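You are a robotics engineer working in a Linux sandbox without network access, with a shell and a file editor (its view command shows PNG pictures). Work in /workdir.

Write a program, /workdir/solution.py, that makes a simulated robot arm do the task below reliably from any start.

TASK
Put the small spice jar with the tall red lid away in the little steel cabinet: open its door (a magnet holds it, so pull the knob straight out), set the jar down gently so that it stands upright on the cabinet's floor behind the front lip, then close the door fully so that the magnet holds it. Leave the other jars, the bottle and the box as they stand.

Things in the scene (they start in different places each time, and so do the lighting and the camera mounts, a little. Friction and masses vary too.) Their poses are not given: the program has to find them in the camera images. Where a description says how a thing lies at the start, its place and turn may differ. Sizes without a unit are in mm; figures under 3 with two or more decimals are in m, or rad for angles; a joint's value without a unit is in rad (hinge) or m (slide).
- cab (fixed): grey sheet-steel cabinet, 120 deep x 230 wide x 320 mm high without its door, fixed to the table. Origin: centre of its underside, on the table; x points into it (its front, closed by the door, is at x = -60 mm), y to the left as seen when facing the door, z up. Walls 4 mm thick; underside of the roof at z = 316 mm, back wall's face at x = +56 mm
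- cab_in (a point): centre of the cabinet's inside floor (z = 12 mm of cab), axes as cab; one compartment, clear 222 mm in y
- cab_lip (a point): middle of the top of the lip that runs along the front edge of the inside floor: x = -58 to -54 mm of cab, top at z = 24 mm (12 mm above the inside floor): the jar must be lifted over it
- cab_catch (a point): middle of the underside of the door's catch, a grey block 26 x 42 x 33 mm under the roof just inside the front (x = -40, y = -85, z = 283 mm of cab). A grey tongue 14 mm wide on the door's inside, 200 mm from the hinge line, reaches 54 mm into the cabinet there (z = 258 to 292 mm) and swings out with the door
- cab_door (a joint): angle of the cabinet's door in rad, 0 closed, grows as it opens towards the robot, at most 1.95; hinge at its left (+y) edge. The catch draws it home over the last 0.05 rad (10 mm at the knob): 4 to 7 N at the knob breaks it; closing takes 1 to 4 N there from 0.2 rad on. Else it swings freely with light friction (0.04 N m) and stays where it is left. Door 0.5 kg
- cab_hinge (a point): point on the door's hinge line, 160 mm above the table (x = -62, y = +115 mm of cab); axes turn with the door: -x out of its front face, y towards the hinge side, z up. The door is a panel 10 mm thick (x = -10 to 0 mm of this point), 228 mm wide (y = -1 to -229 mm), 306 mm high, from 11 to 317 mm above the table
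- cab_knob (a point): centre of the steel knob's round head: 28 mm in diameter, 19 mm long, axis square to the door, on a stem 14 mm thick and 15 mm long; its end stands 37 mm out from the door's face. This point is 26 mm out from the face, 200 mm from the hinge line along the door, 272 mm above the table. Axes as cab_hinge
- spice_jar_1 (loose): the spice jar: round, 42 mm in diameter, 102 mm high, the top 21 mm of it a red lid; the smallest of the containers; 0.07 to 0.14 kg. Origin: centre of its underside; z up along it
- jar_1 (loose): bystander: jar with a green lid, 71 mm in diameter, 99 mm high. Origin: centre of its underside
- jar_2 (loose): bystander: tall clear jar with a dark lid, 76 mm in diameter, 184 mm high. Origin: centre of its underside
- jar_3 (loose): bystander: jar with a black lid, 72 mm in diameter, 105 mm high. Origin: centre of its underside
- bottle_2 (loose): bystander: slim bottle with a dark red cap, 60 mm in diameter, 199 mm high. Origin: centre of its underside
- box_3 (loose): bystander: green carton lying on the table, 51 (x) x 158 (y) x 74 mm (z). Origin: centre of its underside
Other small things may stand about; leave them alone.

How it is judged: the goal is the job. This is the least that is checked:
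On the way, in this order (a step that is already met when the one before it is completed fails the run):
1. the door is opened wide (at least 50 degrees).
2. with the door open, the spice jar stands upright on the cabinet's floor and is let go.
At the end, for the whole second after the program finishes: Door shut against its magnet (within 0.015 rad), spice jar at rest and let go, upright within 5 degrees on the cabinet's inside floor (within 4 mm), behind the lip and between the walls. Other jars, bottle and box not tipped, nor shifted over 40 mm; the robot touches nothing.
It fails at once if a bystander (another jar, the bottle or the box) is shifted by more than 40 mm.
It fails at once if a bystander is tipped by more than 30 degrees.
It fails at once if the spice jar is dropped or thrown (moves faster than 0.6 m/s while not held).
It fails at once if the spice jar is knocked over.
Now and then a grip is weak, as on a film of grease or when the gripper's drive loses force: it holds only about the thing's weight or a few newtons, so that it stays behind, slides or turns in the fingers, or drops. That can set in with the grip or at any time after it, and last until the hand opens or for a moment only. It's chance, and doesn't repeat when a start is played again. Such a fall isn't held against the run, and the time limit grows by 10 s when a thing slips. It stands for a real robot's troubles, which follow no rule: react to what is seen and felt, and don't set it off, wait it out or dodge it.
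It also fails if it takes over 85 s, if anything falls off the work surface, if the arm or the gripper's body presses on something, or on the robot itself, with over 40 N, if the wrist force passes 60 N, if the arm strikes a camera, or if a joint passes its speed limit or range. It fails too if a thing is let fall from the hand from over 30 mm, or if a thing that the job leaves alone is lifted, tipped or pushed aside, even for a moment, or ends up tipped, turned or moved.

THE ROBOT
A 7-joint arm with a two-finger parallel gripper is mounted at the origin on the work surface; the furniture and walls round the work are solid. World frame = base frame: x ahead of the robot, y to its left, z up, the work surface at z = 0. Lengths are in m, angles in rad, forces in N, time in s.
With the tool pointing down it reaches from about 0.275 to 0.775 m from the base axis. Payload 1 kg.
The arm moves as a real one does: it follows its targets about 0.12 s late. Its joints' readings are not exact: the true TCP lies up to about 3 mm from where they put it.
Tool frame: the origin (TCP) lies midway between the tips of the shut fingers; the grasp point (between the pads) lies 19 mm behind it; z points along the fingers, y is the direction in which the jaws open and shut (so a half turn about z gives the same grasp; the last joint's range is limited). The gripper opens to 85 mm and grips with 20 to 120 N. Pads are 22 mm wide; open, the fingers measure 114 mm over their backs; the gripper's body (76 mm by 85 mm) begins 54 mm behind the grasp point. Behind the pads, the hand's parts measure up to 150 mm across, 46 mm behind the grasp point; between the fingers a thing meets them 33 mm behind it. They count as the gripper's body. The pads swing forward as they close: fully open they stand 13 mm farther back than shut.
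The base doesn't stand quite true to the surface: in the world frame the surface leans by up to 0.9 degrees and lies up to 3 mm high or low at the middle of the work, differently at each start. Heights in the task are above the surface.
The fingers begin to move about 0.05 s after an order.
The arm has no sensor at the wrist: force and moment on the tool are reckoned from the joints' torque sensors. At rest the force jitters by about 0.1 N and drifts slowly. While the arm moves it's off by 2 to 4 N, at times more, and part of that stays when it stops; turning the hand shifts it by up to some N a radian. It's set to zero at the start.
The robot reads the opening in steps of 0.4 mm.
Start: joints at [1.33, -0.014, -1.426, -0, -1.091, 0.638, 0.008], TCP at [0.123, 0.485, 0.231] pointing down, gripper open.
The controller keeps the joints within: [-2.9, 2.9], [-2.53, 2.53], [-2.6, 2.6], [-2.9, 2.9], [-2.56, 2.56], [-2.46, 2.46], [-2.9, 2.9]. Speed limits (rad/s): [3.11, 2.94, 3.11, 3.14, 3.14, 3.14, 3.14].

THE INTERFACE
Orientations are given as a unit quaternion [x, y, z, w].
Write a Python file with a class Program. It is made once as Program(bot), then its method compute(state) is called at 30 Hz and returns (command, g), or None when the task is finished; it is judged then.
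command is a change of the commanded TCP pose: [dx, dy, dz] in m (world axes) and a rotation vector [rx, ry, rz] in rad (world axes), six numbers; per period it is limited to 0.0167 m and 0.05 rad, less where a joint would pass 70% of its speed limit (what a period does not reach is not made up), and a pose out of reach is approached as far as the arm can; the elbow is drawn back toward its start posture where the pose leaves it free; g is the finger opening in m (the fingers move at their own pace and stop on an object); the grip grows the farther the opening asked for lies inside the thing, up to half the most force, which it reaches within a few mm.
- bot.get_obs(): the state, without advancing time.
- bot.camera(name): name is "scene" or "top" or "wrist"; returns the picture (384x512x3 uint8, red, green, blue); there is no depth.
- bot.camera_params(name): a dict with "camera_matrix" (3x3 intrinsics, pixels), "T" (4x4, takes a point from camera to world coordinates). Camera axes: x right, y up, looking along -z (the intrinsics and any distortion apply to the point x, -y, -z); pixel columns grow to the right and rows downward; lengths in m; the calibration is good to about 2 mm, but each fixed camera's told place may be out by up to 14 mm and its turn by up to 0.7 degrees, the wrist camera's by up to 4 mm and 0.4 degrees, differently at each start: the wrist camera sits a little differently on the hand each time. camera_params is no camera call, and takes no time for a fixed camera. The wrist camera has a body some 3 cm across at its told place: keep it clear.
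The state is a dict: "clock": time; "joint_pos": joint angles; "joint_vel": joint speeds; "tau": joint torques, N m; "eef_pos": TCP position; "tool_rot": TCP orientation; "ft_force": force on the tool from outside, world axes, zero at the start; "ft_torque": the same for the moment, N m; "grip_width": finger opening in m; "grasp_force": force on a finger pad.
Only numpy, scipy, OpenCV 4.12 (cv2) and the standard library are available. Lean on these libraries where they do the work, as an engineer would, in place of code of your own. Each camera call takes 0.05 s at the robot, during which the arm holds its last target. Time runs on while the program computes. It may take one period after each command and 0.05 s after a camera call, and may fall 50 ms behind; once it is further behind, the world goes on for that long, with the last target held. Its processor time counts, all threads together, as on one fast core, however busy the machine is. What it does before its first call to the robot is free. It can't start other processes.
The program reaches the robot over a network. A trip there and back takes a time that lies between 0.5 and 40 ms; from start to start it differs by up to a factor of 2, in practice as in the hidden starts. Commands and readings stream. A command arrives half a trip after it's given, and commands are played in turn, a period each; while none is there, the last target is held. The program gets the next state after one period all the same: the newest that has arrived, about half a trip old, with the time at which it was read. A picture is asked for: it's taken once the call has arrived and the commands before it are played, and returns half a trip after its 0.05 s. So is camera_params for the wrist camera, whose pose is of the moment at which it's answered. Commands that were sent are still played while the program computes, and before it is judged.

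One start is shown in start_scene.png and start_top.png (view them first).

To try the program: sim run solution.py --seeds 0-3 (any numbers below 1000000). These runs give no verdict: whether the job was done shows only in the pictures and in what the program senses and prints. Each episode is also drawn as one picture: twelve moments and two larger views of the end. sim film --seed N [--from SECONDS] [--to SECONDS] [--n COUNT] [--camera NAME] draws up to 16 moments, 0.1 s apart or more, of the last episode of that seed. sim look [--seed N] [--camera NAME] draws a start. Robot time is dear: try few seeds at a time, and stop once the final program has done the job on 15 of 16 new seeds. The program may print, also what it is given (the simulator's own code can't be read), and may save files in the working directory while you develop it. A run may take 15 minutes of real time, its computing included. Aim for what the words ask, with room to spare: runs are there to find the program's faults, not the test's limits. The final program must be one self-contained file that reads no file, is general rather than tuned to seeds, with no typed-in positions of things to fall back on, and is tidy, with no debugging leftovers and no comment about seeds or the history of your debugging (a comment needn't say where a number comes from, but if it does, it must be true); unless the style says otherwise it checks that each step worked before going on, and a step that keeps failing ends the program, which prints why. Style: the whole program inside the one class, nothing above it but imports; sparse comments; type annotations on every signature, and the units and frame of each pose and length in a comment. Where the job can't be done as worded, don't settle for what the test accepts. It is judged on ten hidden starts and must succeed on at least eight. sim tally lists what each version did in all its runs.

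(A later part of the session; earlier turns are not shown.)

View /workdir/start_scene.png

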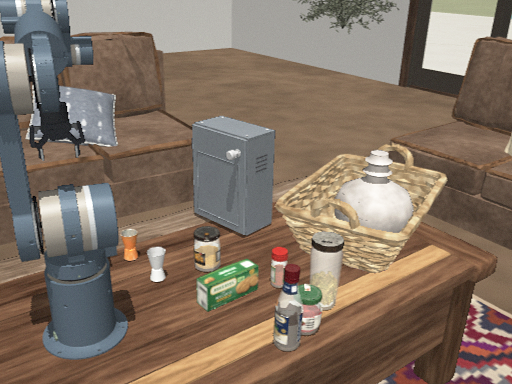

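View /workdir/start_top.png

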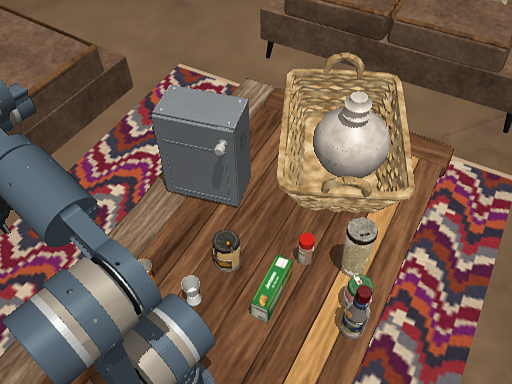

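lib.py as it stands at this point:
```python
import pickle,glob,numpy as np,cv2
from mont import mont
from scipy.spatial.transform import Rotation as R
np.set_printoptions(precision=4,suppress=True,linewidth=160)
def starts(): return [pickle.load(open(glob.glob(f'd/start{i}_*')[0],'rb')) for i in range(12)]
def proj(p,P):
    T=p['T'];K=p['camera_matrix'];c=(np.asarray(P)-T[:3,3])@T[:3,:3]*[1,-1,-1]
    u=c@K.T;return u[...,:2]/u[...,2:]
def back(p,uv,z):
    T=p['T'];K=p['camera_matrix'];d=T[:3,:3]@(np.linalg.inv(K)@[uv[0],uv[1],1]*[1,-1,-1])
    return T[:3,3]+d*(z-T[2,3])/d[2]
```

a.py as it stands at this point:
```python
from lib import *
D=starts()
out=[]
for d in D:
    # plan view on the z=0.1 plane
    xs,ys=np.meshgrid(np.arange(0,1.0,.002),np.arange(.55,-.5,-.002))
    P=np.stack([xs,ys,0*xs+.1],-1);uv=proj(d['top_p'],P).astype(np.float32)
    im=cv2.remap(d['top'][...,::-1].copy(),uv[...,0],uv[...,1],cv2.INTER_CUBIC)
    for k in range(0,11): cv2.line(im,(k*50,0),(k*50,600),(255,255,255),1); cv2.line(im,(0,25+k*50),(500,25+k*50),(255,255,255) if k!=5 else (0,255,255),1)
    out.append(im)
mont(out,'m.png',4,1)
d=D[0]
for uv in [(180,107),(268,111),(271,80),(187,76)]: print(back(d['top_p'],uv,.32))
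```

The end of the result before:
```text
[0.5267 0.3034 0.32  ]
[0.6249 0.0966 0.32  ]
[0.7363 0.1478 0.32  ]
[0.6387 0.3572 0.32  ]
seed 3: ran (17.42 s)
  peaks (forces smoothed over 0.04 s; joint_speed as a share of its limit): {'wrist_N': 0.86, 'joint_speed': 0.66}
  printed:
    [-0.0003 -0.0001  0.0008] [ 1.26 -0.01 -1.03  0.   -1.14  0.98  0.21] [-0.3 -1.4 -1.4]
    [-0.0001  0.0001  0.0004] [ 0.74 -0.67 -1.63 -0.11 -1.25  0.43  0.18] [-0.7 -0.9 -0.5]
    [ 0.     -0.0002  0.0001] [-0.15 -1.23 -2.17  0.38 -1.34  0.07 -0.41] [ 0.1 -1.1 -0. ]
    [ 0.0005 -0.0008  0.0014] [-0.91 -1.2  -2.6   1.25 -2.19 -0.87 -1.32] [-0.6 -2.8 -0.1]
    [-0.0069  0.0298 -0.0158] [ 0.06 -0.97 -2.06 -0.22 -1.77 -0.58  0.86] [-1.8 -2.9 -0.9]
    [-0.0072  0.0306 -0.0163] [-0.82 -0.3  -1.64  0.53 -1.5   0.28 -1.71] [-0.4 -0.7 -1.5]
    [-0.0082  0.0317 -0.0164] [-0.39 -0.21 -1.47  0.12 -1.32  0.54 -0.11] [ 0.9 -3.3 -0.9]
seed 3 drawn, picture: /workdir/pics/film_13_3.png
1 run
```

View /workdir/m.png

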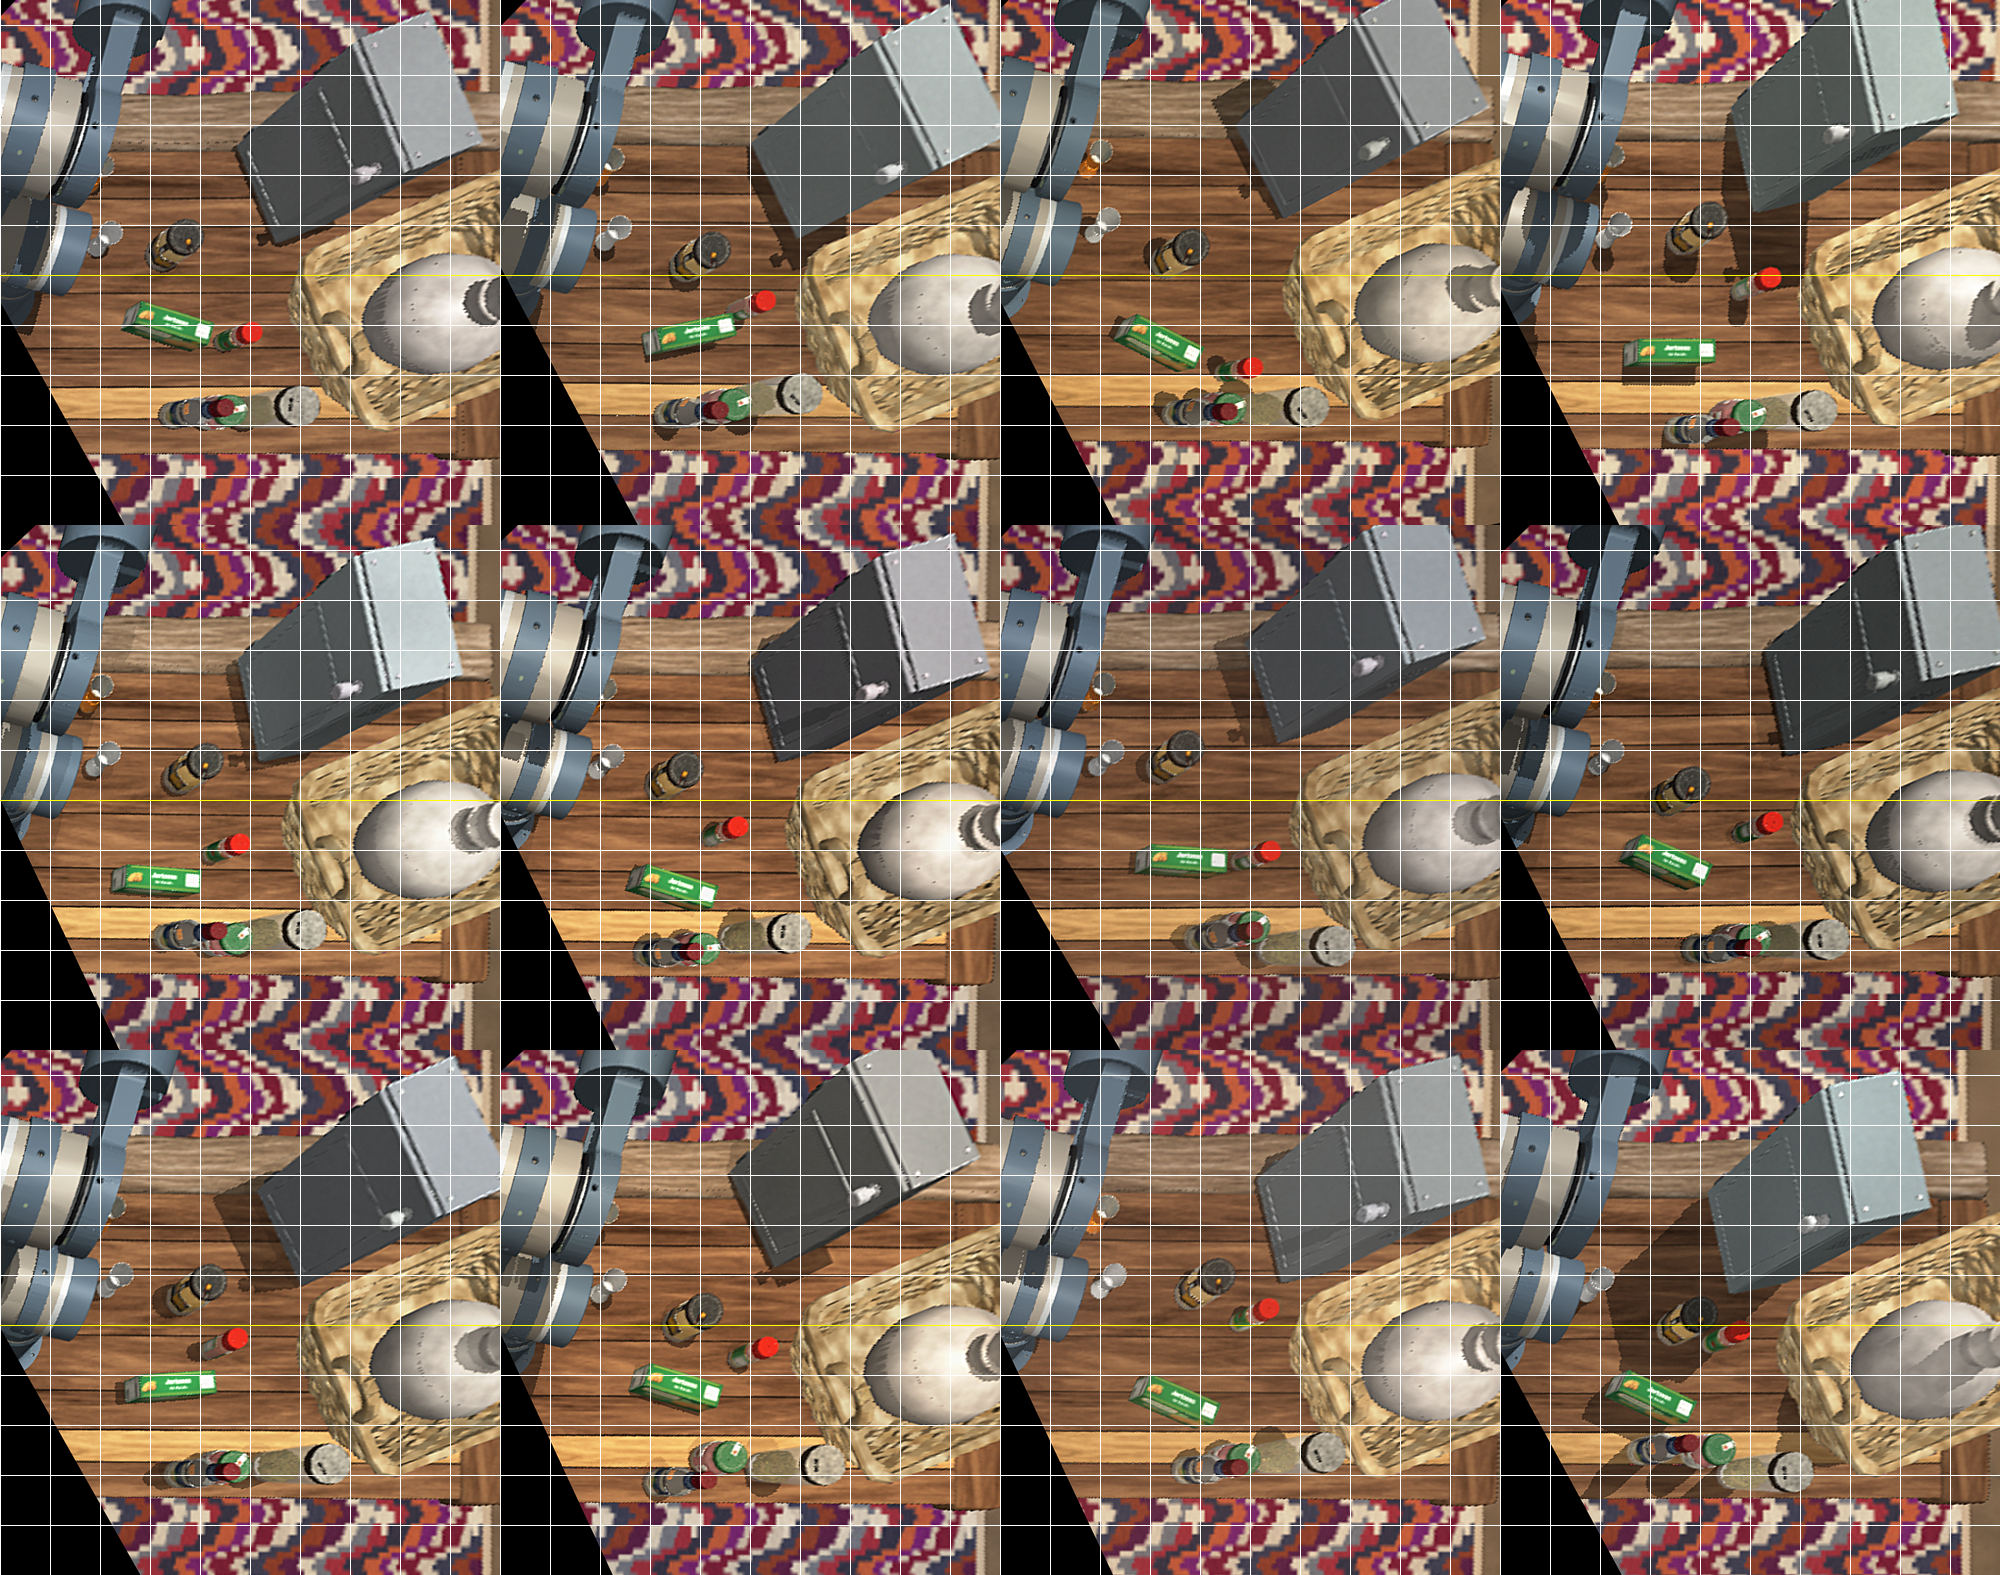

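```bash
cd /workdir; cat > fit.py <<'E'
from lib import *
from scipy.optimize import least_squares
log,pics=pickle.load(open('d/kin.pkl','rb'))
mont([p[c][...,::-1] for c in('wrist','scene','top') for p in pics[1:5]],'m.png',4,1)
Q=np.array([s['joint_pos'] for s,_ in log])[::3];P=np.array([s['eef_pos'] for s,_ in log])[::3];RR=R.from_quat([s['tool_rot'] for s,_ in log][::3])
def fk(x,Q):
    w=x[:21].reshape(7,3);c=x[21:42].reshape(7,3)
    Rm=R.identity(len(Q));p=np.zeros((len(Q),3))
    for i in range(7):
        r=R.from_rotvec(np.outer(Q[:,i],w[i]/np.linalg.norm(w[i])))
        p=p+Rm.apply(c[i]-r.apply(c[i]));Rm=Rm*r
    return p+Rm.apply(x[42:45]),Rm*R.from_rotvec(x[45:48])
def res(x):
    p,r=fk(x,Q);w=x[:21].reshape(7,3);c=x[21:42].reshape(7,3)
    return np.r_[(p-P).ravel(),.3*(r*RR.inv()).as_rotvec().ravel(),np.linalg.norm(w,axis=1)-1,(w*c).sum(1)]
best=None
rng=np.random.default_rng(0)
for t in range(12):
    x=rng.normal(size=48)*.3;x[:21]=rng.normal(size=21);x[:3]=[0,0,1]
    o=least_squares(res,x,max_nfev=60);print(o.cost)
    if best is None or o.cost<best.cost:best=o
    if o.cost<1e-5:break
x=best.x;print(x[:21].reshape(7,3),x[21:42].reshape(7,3),x[42:45],R.from_rotvec(x[45:]).as_matrix(),sep='\n')
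E
python3 fit.py
```

View /workdir/m.png

View /workdir/pics/film_13_3.png

```text
2.984747247464374e-29
[[-0.  0.  1.]
 [-0.  1. -0.]
 [ 0. -1.  0.]
 [ 0. -0.  1.]
 [ 0. -1. -0.]
 [-0.  1.  0.]
 [-0. -0.  1.]]
[[ 0.     -0.     -0.    ]
 [ 0.      0.      0.289 ]
 [ 0.      0.      0.581 ]
 [-0.      0.0078  0.    ]
 [-0.     -0.      1.0123]
 [-0.     -0.      1.1437]
 [-0.     -0.0038 -0.    ]]
[-0.     -0.0038  1.4561]
[[-1. -0. -0.]
 [ 0. -1. -0.]
 [-0. -0.  1.]]
```

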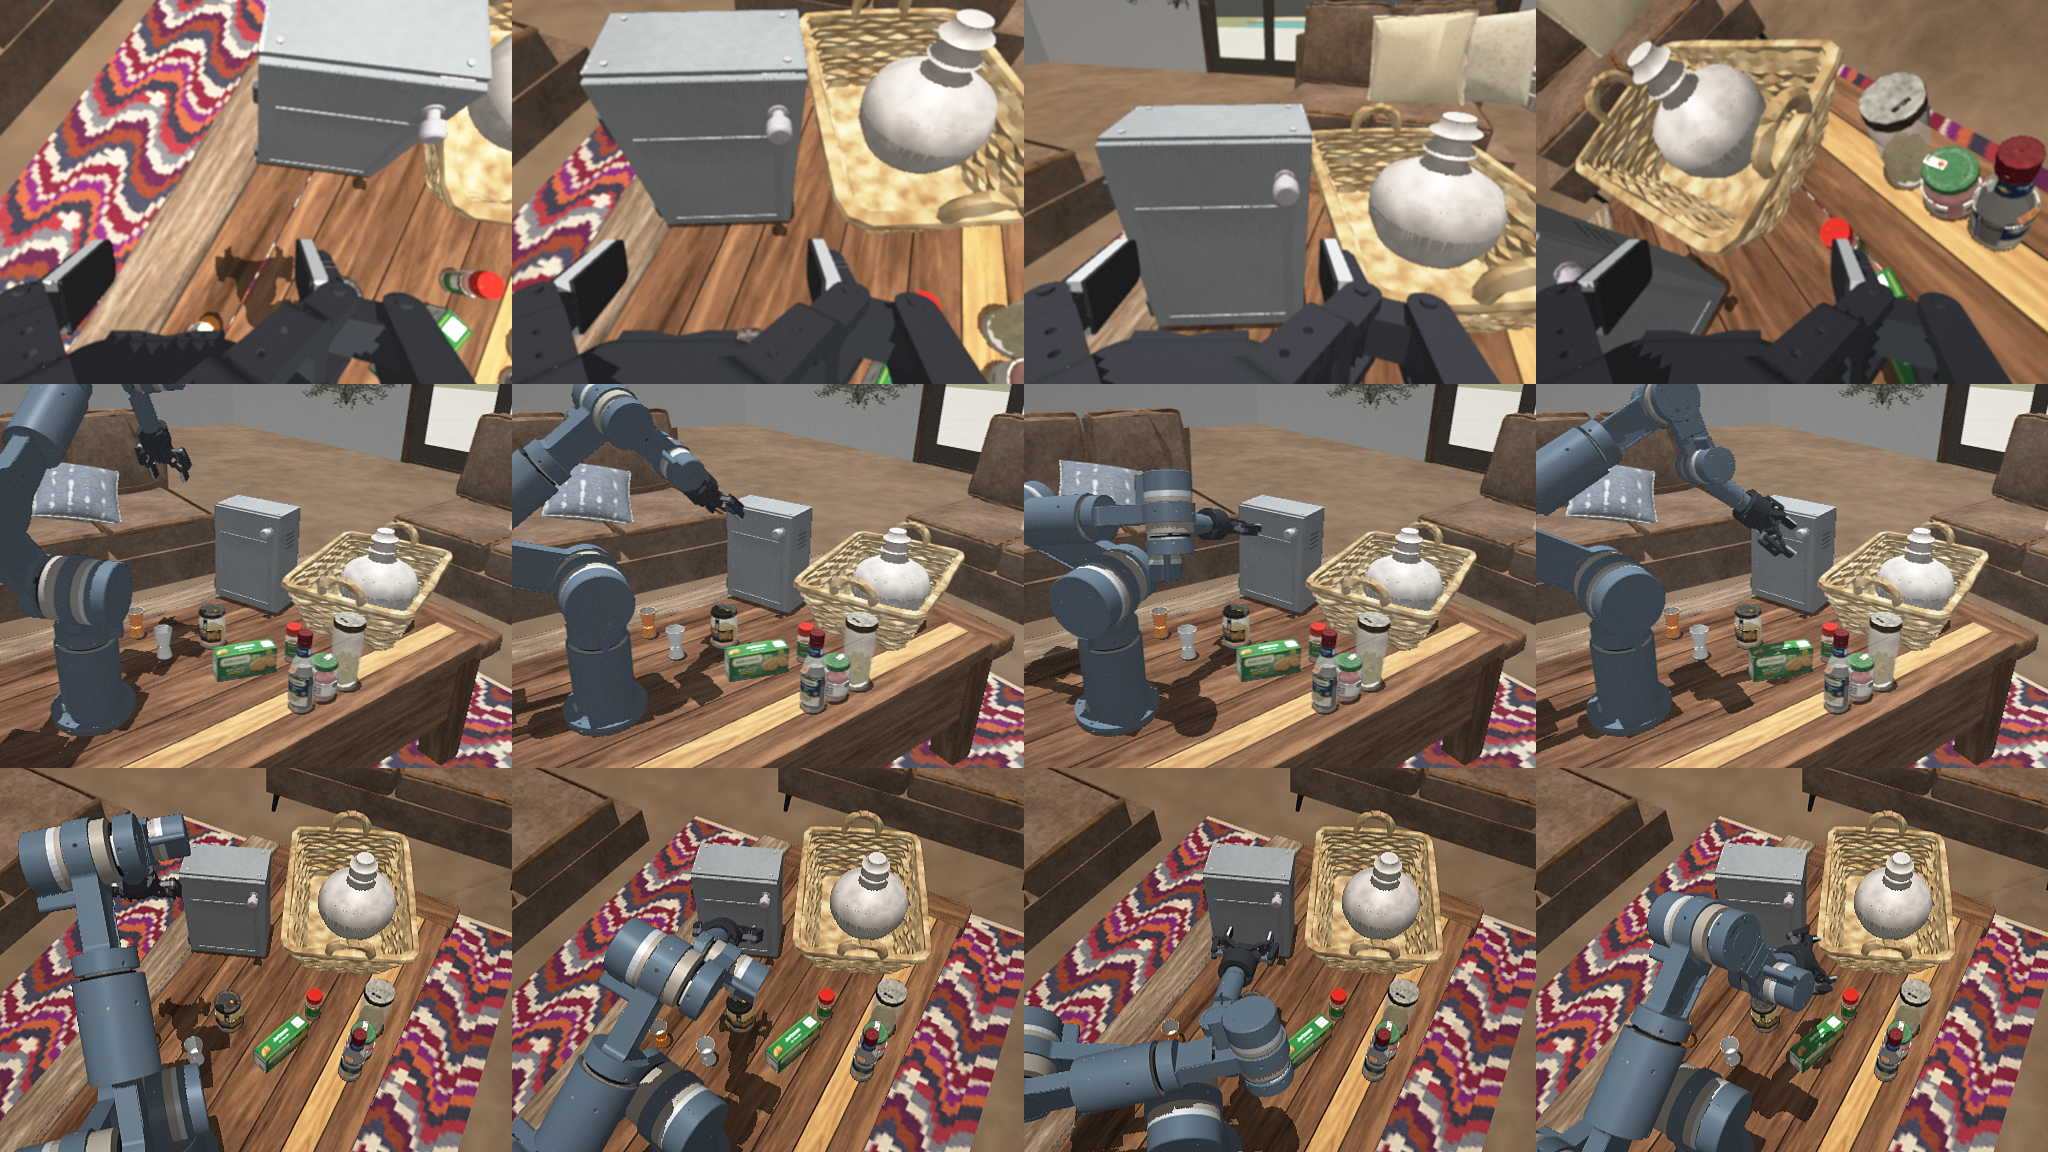

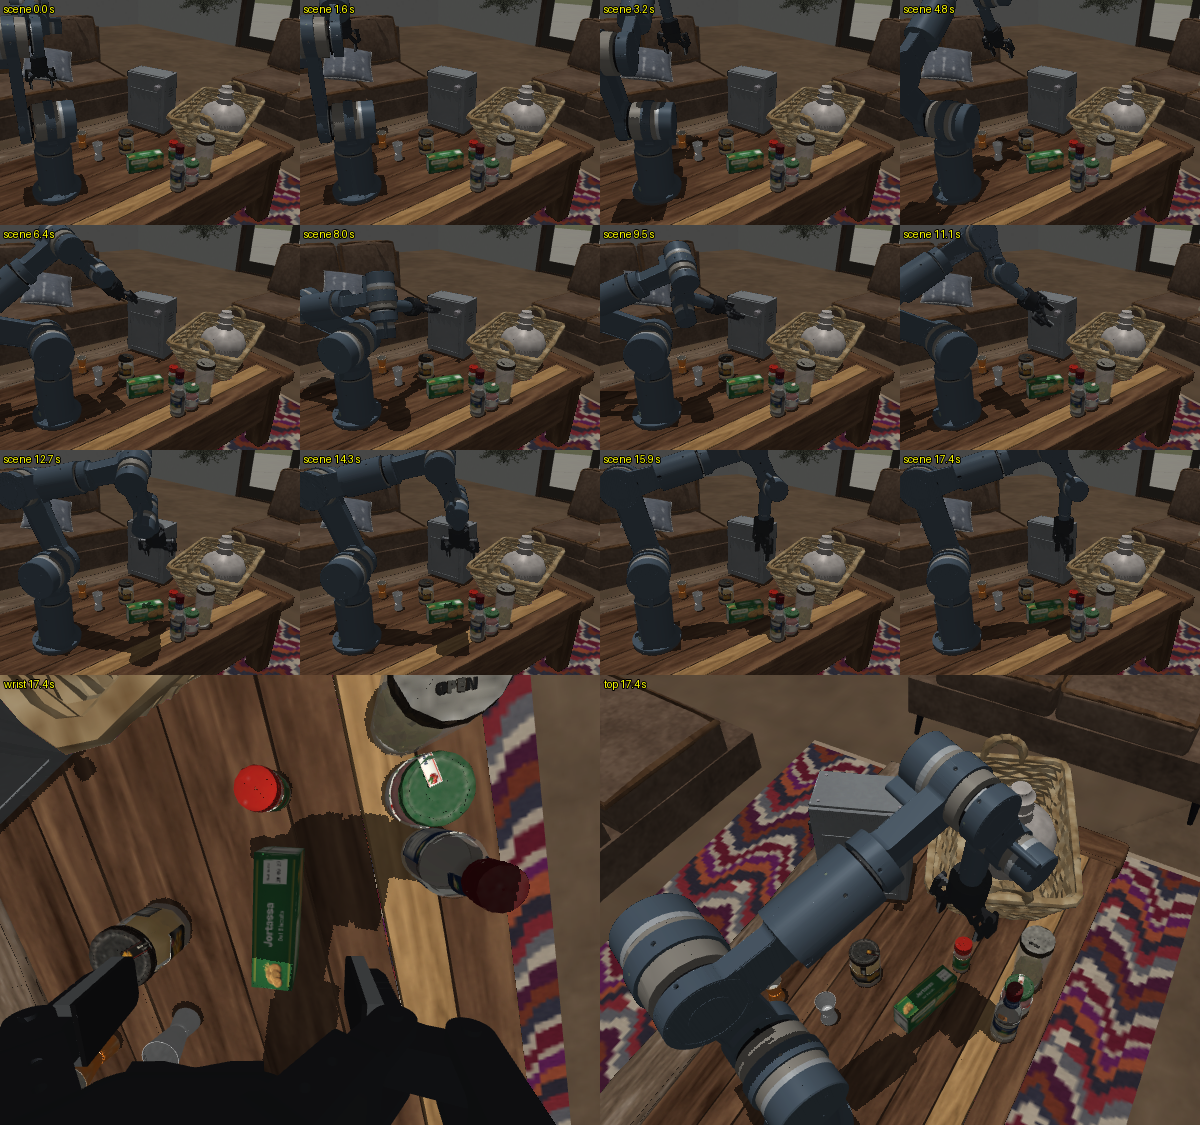

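```bash
cd /workdir; cat > kin.py <<'E'
from lib import *
W=np.array([[0,0,1],[0,1,0],[0,-1,0],[0,0,1],[0,-1,0],[0,1,0],[0,0,1.]])
C=np.array([[0,0,0],[0,0,.289],[0,0,.581],[0,.0078,.8],[0,0,1.0123],[0,0,1.1437],[0,-.0038,1.25]])
Q0=np.array([1.33,-0.014,-1.426,0,-1.091,0.638,0.008]);LIM=np.array([2.9,2.53,2.6,2.9,2.56,2.46,2.9])
def fk(q):
    Rm=np.eye(3);p=np.zeros(3);ax=[];pt=[]
    for i in range(7):
        ax.append(Rm@W[i]);pt.append(p+Rm@C[i])
        r=cv2.Rodrigues(W[i]*q[i])[0];p=p+Rm@(C[i]-r@C[i]);Rm=Rm@r
    p=p+Rm@[0,-.0038,1.4561];ax=np.array(ax);pt=np.array(pt)
    return p,Rm@np.diag([-1,-1,1]),np.vstack([np.cross(ax,p-pt).T,ax.T]),pt,ax
def step(q,p,Rg,k=0.05,w=np.ones(7)):
    for it in range(3):
        pp,Rm,J,_,_=fk(q);e=np.r_[p-pp,R.from_matrix(Rg@Rm.T).as_rotvec()]
        Ji=J.T@np.linalg.inv(J@J.T+1e-5*np.eye(6))
        q=q+Ji@e+(k*(np.eye(7)-Ji@J)@(w*(Q0-q)) if it==0 else 0);q=np.clip(q,-LIM,LIM)
    return q
def ori(yaw,pitch,roll=0):
    return (R.from_euler('ZY',[yaw,-pitch],degrees=True)*R.from_matrix(np.diag([1,-1,-1]))*R.from_euler('z',roll,degrees=True)).as_matrix()
if __name__=='__main__':
    log,pics=pickle.load(open('d/kin.pkl','rb'))
    for name,w in(('all',np.ones(7)),('no1',np.r_[0,np.ones(6)])):
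      for k in(0,.01,.03,.1,.3):
        q=log[0][0]['joint_pos'];E=[]
        for s,_ in log:
            q=step(q,s['eef_pos'],R.from_quat(s['tool_rot']).as_matrix(),k,w);E.append(np.abs(q-s['joint_pos']).max())
        print(name,k,np.mean(E),np.max(E))
E
python3 kin.py
cat > a.py <<'E'
from lib import *
log,pics=pickle.load(open('d/kin.pkl','rb'))
mont([pics[2]['wrist'][:260,50:330,::-1],pics[3]['wrist'][80:340,50:330,::-1]],'m.png',2,3.5)
mont([d['wrist'][225:345,30:380,::-1] for d in starts()],'m2.png',3,1.8)
E
python3 a.py
```

View /workdir/m.png

View /workdir/m2.png

```text
all 0 0.18922899067022672 0.6357524687929665
all 0.01 0.051910434360549894 0.3092632487087186
all 0.03 1.6336478385445592 3.8119103044775677
all 0.1 1.6097346274266908 3.589040252445879
all 0.3 1.6021962804171315 3.2998019590659693
no1 0 0.18922899067022672 0.6357524687929665
no1 0.01 0.055550874165354286 0.3381733118919167
no1 0.03 0.13840065312072625 0.40477742931669003
no1 0.1 0.1711819437626295 0.5650913008700232
no1 0.3 0.1831179104589053 0.6745302956878764
```

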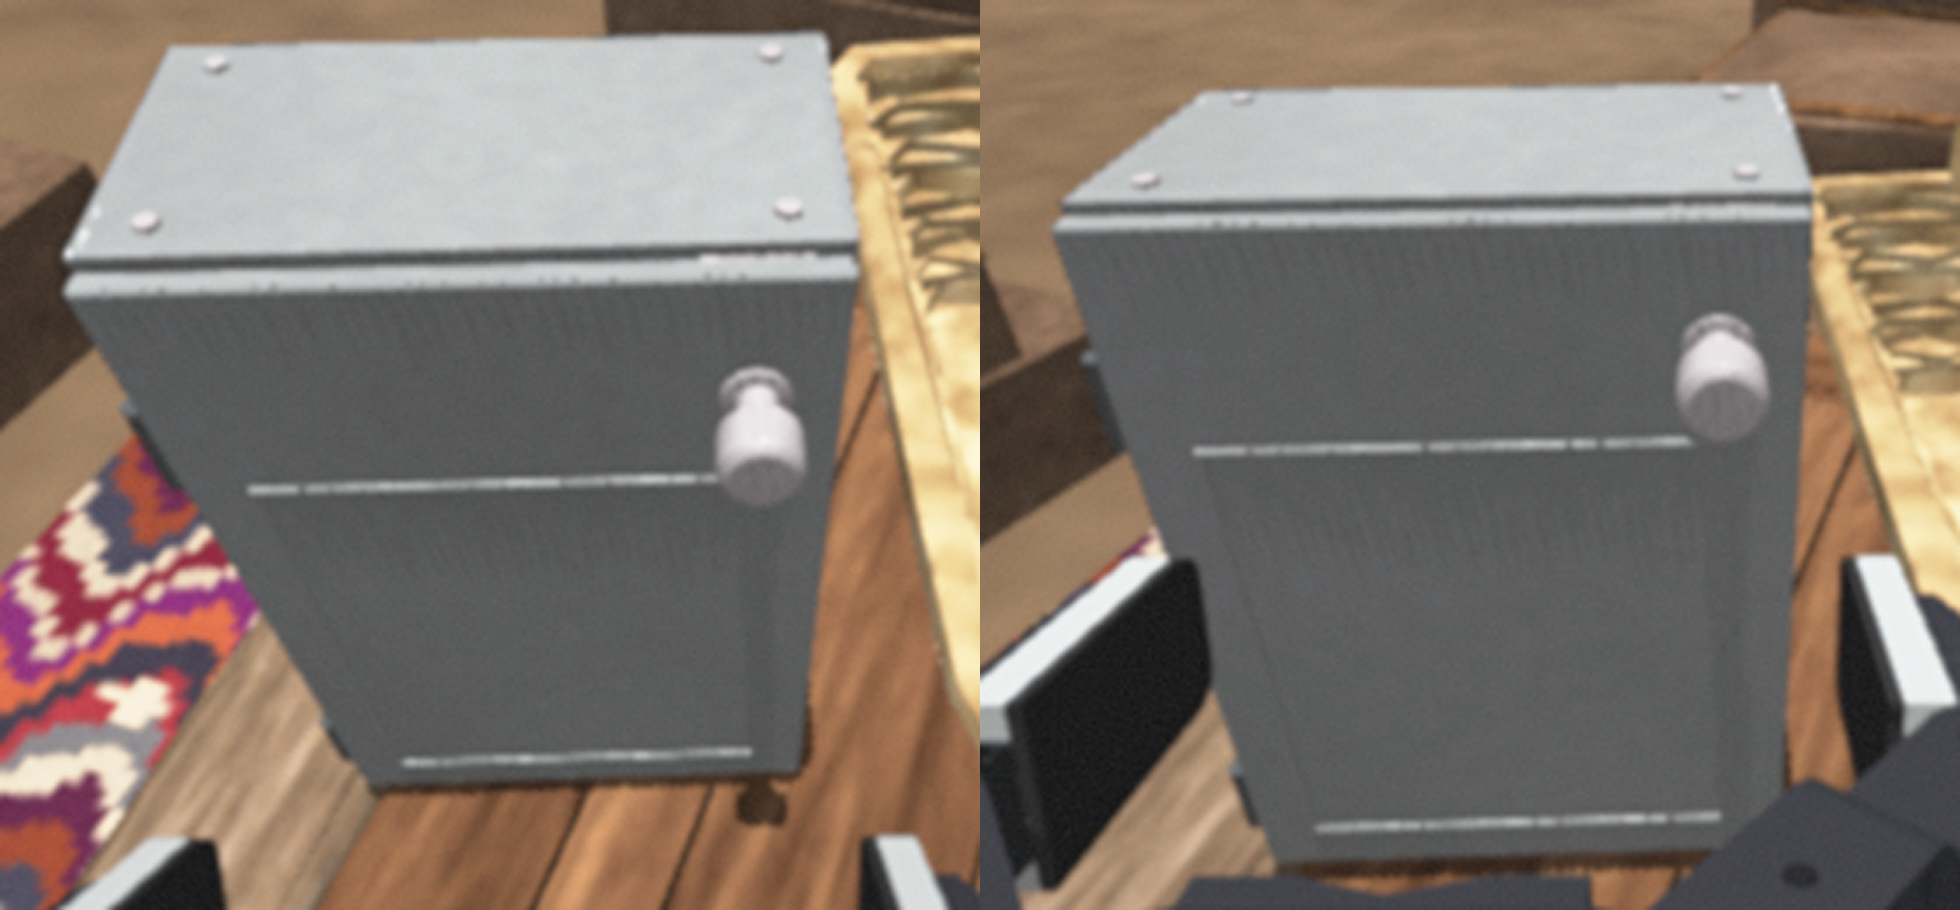

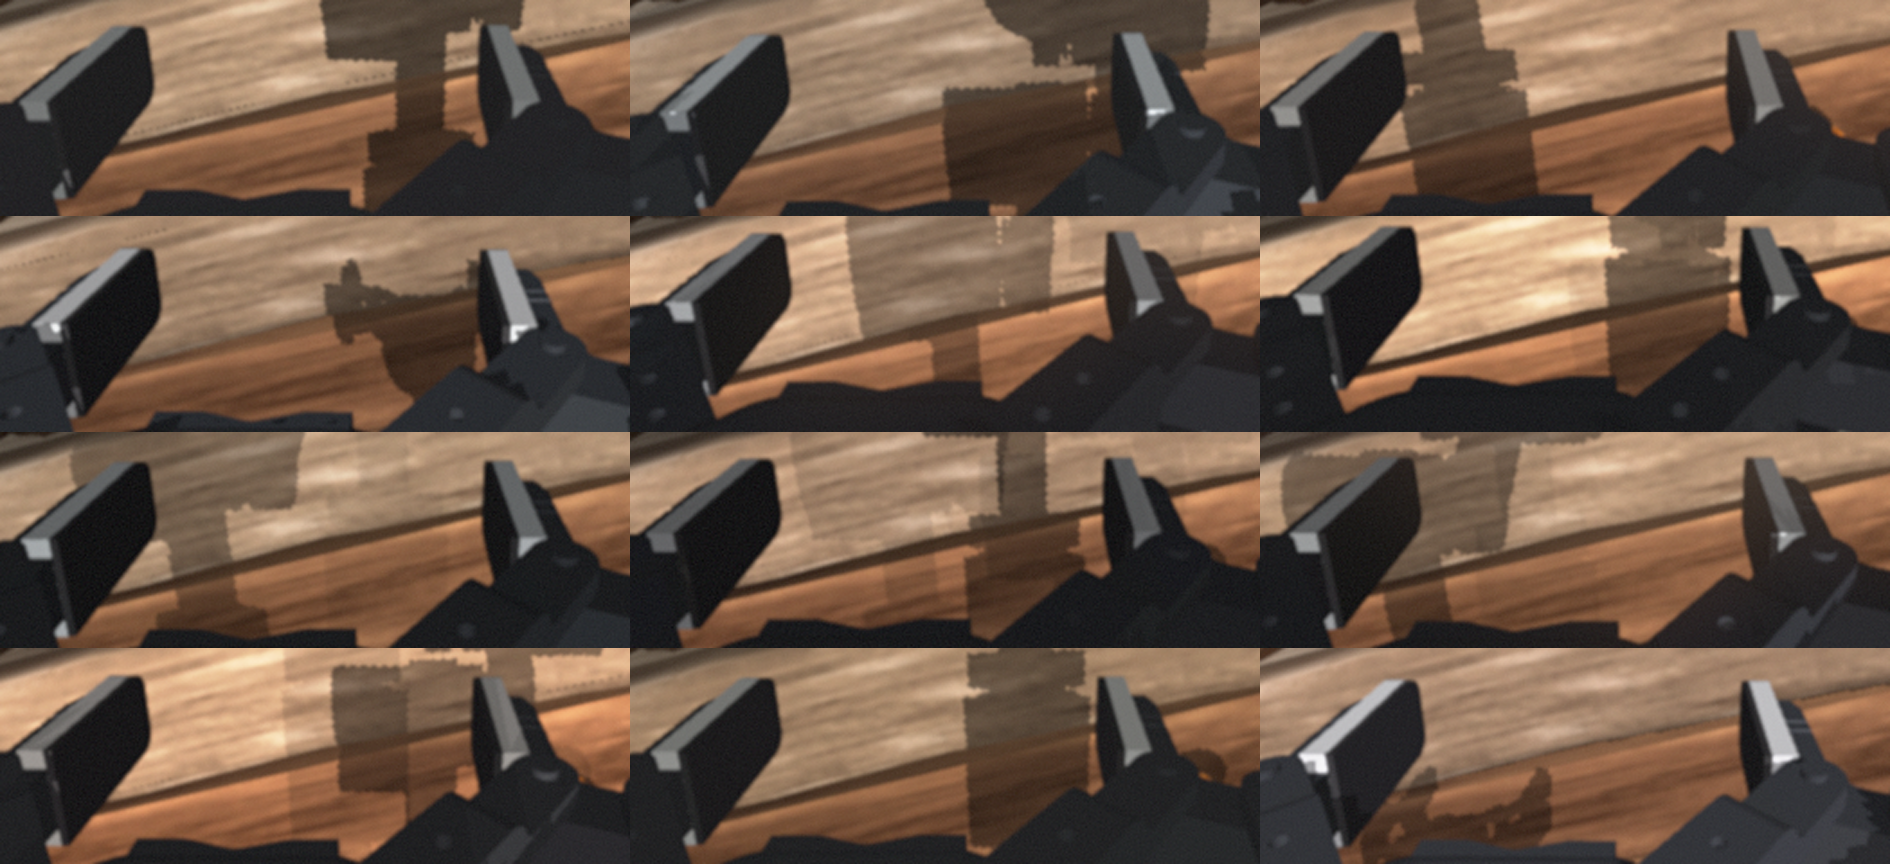

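```bash
cd /workdir; cat > plan.py <<'E'
from kin import *
def run(cx,cy,cyaw,jar,jyaw,kp=30,jp=42,op=100,verbose=True,follow=1,iyaw=0):
    q=Q0.copy();Rc=R.from_euler('z',cyaw,degrees=True).as_matrix();c=np.array([cx,cy,0])
    def mv(name,ps,Rg,T,show=True):
        nonlocal q
        p0,R0,*_=fk(q);rv=R.from_matrix(Rg@R0.T).as_rotvec();n=int(T*30);vm=0;lm=0
        for i in range(1,n+1):
            a=(1-np.cos(np.pi*i/n))/2 if T>.3 else i/n
            qn=step(q,p0+a*(ps-p0),R.from_rotvec(a*rv).as_matrix()@R0,.01);vm=max(vm,np.abs(qn-q).max()*30);q=qn;lm=max(lm,(abs(q)/LIM).max())
        pp,_,_,pt,ax=fk(q)
        if show:print(f'{name:8s} v{vm:.1f} lim{lm:.2f} err{np.linalg.norm(pp-ps):.3f}',np.round(q,2),'J6',np.round((pt[5]-c)@Rc,2),'J5',np.round((pt[4]-c)@Rc,2),'ax',np.round(ax[4]@Rc,1))
    mv('up',np.array([.2,.42,.38]),ori(60,10),1.2)
    mv('look',c+Rc@[-.24,0,.37],ori(cyaw,42),2)
    def knob(th,back=0):
        Rd=Rc@R.from_euler('z',-th,degrees=True).as_matrix();O=ori(cyaw-th*follow,kp)
        return c+Rc@[-.062,.115,0]+Rd@[-.036,-.2,.272]+O[:,2]*(.015-back),O
    mv('knob',*knob(0),2)
    for th in range(5,op+1,5): mv(f'arc{th}',*knob(th),.2,th%25==0)
    mv('back',*knob(op,.12),1)
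    jar=np.array([*jar,.088]);a=np.degrees(np.arctan2(jar[1],jar[0]))
    mv('survey',jar*[.85,.85,0]+[0,0,.3],ori(a,0),2.5)
    O=ori(a+jyaw,jp)
    mv('pre',jar+[0,0,.1]-.03*O[:,2],O,2)
    mv('grasp',jar+.017*O[:,2],O,1.5)
    mv('lift',jar+.017*O[:,2]+[0,0,.14],O,1.5)
    O=ori(cyaw+iyaw,jp)
    mv('front',c+Rc@[-.13,-.02,.228]+.017*O[:,2],O,2)
    mv('front2',c+Rc@[-.11,-.02,.13]+.017*O[:,2],O,1.5)
    mv('in',c+Rc@[-.0,-.02,.1]+.017*O[:,2],O,2)
    print()
if __name__=='__main__':
    run(.63,.23,25,(.5,-.1),0)
    run(.58,.21,10,(.46,-.02),-40)
    run(.66,.26,33,(.5,-.19),45)
E
python3 plan.py
```

```text
up       v0.3 lim0.55 err0.000 [ 1.15 -0.25 -1.34 -0.02 -1.18  0.7   0.1 ] J6 [-0.36  0.33  0.69] J5 [-0.43  0.26  0.77] ax [ 0.6 -0.8  0. ]
look     v1.1 lim0.76 err0.000 [ 0.05 -0.96 -1.97  0.25 -1.26  0.18 -0.32] J6 [-0.45  0.    0.6 ] J5 [-0.55  0.01  0.68] ax [-0.2 -0.9 -0.2]
knob     v0.6 lim0.76 err0.000 [ 0.07 -0.26 -1.7   0.19 -0.93  0.28 -0.39] J6 [-0.25 -0.08  0.53] J5 [-0.34 -0.07  0.62] ax [-0.3 -0.9 -0.2]
arc25    v0.9 lim0.73 err0.000 [ 0.38 -0.54 -1.91 -0.19 -1.07  0.21  0.39] J6 [-0.31  0.02  0.53] J5 [-0.4   0.04  0.63] ax [-0.1 -1.   0.2]
arc50    v0.8 lim0.75 err0.000 [ 0.82 -0.55 -1.93 -0.5  -1.2   0.39  1.2 ] J6 [-0.33  0.13  0.53] J5 [-0.42  0.16  0.62] ax [ 0.2 -0.8  0.5]
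arc75    v0.5 lim0.68 err0.000 [ 1.06 -0.29 -1.73 -0.51 -1.21  0.65  1.82] J6 [-0.3   0.24  0.53] J5 [-0.39  0.26  0.63] ax [ 0.5 -0.7  0.5]
arc100   v0.4 lim0.78 err0.000 [ 1.09  0.08 -1.37 -0.39 -1.16  0.89  2.28] J6 [-0.23  0.33  0.53] J5 [-0.31  0.33  0.63] ax [ 0.5 -0.8  0.4]
back     v0.6 lim0.78 err0.000 [ 1.16  0.23 -1.01 -0.42 -1.15  1.14  2.26] J6 [-0.22  0.39  0.63] J5 [-0.32  0.37  0.72] ax [ 0.5 -0.8  0.4]
survey   v1.6 lim0.78 err0.000 [-0.19 -0.2  -1.44 -0.   -1.21  0.68  0.01] J6 [-0.32 -0.2   0.61] J5 [-0.38 -0.15  0.71] ax [-0.6 -0.8  0. ]
pre      v0.7 lim0.87 err0.000 [-0.18 -0.86 -2.27 -0.02 -1.11 -0.11  0.02] J6 [-0.44 -0.11  0.44] J5 [-0.5  -0.06  0.55] ax [-0.6 -0.8  0. ]
grasp    v0.3 lim0.93 err0.000 [-0.18 -0.59 -2.41 -0.02 -0.87 -0.28  0.03] J6 [-0.41 -0.12  0.31] J5 [-0.46 -0.09  0.43] ax [-0.6 -0.8  0. ]
lift     v0.2 lim0.93 err0.000 [-0.18 -0.73 -2.19 -0.01 -1.04 -0.1   0.02] J6 [-0.41 -0.12  0.45] J5 [-0.48 -0.08  0.55] ax [-0.6 -0.8  0. ]
front    v0.3 lim0.85 err0.000 [ 0.15 -0.59 -2.12  0.24 -0.96 -0.04 -0.37] J6 [-0.33 -0.02  0.45] J5 [-0.41 -0.02  0.55] ax [-0.3 -0.9 -0.2]
front2   v0.2 lim0.86 err0.000 [ 0.16 -0.43 -2.22  0.31 -0.79 -0.13 -0.46] J6 [-0.31 -0.02  0.35] J5 [-0.38 -0.02  0.46] ax [-0.3 -0.9 -0.3]
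in       v0.3 lim0.86 err0.000 [ 0.24 -0.01 -1.95  0.28 -0.58 -0.08 -0.4 ] J6 [-0.2  -0.02  0.32] J5 [-0.28 -0.02  0.42] ax [-0.3 -0.9 -0.3]

up       v0.3 lim0.55 err0.000 [ 1.15 -0.25 -1.34 -0.02 -1.18  0.7   0.1 ] J6 [-0.38  0.23  0.69] J5 [-0.43  0.15  0.77] ax [ 0.8 -0.6  0. ]
look     v0.7 lim0.78 err0.000 [ 1.17 -1.06 -2.04 -0.6  -1.41  0.28  0.77] J6 [-0.45  0.    0.6 ] J5 [-0.55 -0.02  0.68] ax [ 0.5 -0.7  0.5]
knob     v0.9 lim0.78 err0.000 [ 0.26 -0.52 -1.88 -0.04 -1.09  0.17  0.09] J6 [-0.25 -0.08  0.53] J5 [-0.33 -0.08  0.63] ax [ 0.1 -1.   0. ]
arc25    v0.9 lim0.76 err0.000 [ 0.73 -0.64 -1.98 -0.43 -1.23  0.28  0.95] J6 [-0.32  0.01  0.53] J5 [-0.4   0.02  0.63] ax [ 0.4 -0.8  0.4]
arc50    v0.6 lim0.73 err0.000 [ 1.07 -0.45 -1.85 -0.53 -1.27  0.54  1.65] J6 [-0.34  0.13  0.53] J5 [-0.42  0.13  0.63] ax [ 0.6 -0.6  0.5]
arc75    v0.5 lim0.74 err0.000 [ 1.14 -0.09 -1.54 -0.43 -1.22  0.79  2.16] J6 [-0.31  0.24  0.53] J5 [-0.38  0.23  0.63] ax [ 0.7 -0.6  0.4]
arc100   v0.4 lim0.88 err0.000 [ 1.09  0.28 -1.14 -0.28 -1.14  1.03  2.56] J6 [-0.23  0.33  0.53] J5 [-0.3   0.3   0.63] ax [ 0.7 -0.6  0.3]
back     v0.6 lim0.88 err0.000 [ 1.14  0.47 -0.73 -0.32 -1.06  1.35  2.53] J6 [-0.22  0.39  0.63] J5 [-0.31  0.33  0.71] ax [ 0.7 -0.6  0.3]
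survey   v1.8 lim0.87 err0.000 [-0.03 -0.32 -1.54 -0.   -1.28  0.65  0.01] J6 [-0.22 -0.19  0.61] J5 [-0.3  -0.17  0.72] ax [-0.2 -1.   0. ]
pre      v1.3 lim0.84 err0.000 [ 0.69 -0.62 -2.19 -0.73 -1.2   0.28  1.47] J6 [-0.3  -0.02  0.44] J5 [-0.38  0.03  0.53] ax [ 0.4 -0.6  0.7]
grasp    v0.2 lim0.91 err0.000 [ 0.59 -0.42 -2.37 -0.8  -0.99  0.14  1.66] J6 [-0.28 -0.05  0.3 ] J5 [-0.35  0.01  0.4 ] ax [ 0.5 -0.5  0.7]
lift     v0.3 lim0.91 err0.000 [ 0.59 -0.58 -2.16 -0.72 -1.15  0.26  1.39] J6 [-0.28 -0.05  0.45] J5 [-0.36  0.    0.54] ax [ 0.3 -0.7  0.7]
front    v0.7 lim0.87 err0.000 [ 0.62 -0.8  -2.24 -0.34 -1.11 -0.08  0.52] J6 [-0.33 -0.02  0.45] J5 [-0.41 -0.01  0.55] ax [ 0.4 -0.9  0.3]
front2   v0.2 lim0.92 err0.000 [ 0.6  -0.66 -2.38 -0.41 -0.95 -0.18  0.62] J6 [-0.31 -0.02  0.35] J5 [-0.38 -0.    0.46] ax [ 0.4 -0.8  0.4]
in       v0.4 lim0.92 err0.000 [ 0.46 -0.19 -2.12 -0.39 -0.69 -0.16  0.56] J6 [-0.2  -0.02  0.32] J5 [-0.27 -0.01  0.43] ax [ 0.4 -0.8  0.4]

up       v0.3 lim0.55 err0.000 [ 1.15 -0.25 -1.34 -0.02 -1.18  0.7   0.1 ] J6 [-0.35  0.36  0.69] J5 [-0.43  0.31  0.77] ax [ 0.5 -0.8  0. ]
look     v1.2 lim0.73 err0.000 [-0.12 -0.78 -1.9   0.45 -1.17  0.26 -0.63] J6 [-0.45  0.    0.6 ] J5 [-0.55  0.02  0.68] ax [-0.4 -0.8 -0.4]
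knob     v0.6 lim0.73 err0.000 [ 0.06 -0.08 -1.56  0.27 -0.85  0.35 -0.55] J6 [-0.24 -0.08  0.53] J5 [-0.34 -0.06  0.62] ax [-0.5 -0.9 -0.3]
arc25    v0.8 lim0.70 err0.000 [ 0.28 -0.4  -1.81 -0.07 -0.98  0.23  0.15] J6 [-0.31  0.02  0.53] J5 [-0.4   0.05  0.63] ax [-0.3 -0.9  0.1]
arc50    v0.8 lim0.73 err0.000 [ 0.68 -0.51 -1.9  -0.43 -1.12  0.33  0.97] J6 [-0.33  0.13  0.53] J5 [-0.41  0.17  0.62] ax [ 0.  -0.9  0.4]
arc75    v0.6 lim0.69 err0.000 [ 0.98 -0.32 -1.76 -0.53 -1.18  0.58  1.63] J6 [-0.3   0.24  0.53] J5 [-0.39  0.28  0.63] ax [ 0.3 -0.8  0.5]
arc100   v0.4 lim0.73 err0.000 [ 1.07  0.03 -1.43 -0.44 -1.15  0.83  2.12] J6 [-0.23  0.33  0.53] J5 [-0.31  0.35  0.63] ax [ 0.4 -0.8  0.4]
back     v0.5 lim0.73 err0.000 [ 1.16  0.15 -1.1  -0.47 -1.15  1.06  2.11] J6 [-0.22  0.39  0.63] J5 [-0.32  0.39  0.72] ax [ 0.4 -0.8  0.4]
survey   v1.6 lim0.73 err0.000 [-0.35 -0.14 -1.39 -0.   -1.19  0.7   0.01] J6 [-0.42 -0.22  0.61] J5 [-0.47 -0.16  0.71] ax [-0.8 -0.6  0. ]
pre      v1.3 lim0.75 err0.000 [-0.96 -0.32 -1.95  0.73 -1.04  0.35 -1.47] J6 [-0.6  -0.26  0.44] J5 [-0.68 -0.2   0.53] ax [-0.7  0.  -0.7]
grasp    v0.2 lim0.81 err0.000 [-0.87 -0.13 -2.1   0.81 -0.83  0.27 -1.65] J6 [-0.57 -0.26  0.31] J5 [-0.65 -0.21  0.41] ax [-0.7  0.2 -0.7]
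lift     v0.3 lim0.81 err0.000 [-0.87 -0.32 -1.95  0.72 -0.91  0.42 -1.4 ] J6 [-0.57 -0.26  0.45] J5 [-0.65 -0.19  0.53] ax [-0.7 -0.1 -0.7]
front    v0.8 lim0.80 err0.000 [ 0.07 -0.42 -2.02  0.42 -0.82  0.09 -0.65] J6 [-0.33 -0.02  0.45] J5 [-0.42 -0.01  0.54] ax [-0.5 -0.8 -0.4]
front2   v0.2 lim0.81 err0.000 [ 0.09 -0.25 -2.1   0.52 -0.68  0.   -0.79] J6 [-0.31 -0.02  0.35] J5 [-0.39 -0.02  0.45] ax [-0.5 -0.7 -0.5]
in       v0.3 lim0.81 err0.000 [ 0.21  0.13 -1.81  0.48 -0.52  0.02 -0.69] J6 [-0.2  -0.02  0.32] J5 [-0.29 -0.02  0.42] ax [-0.5 -0.8 -0.4]
```

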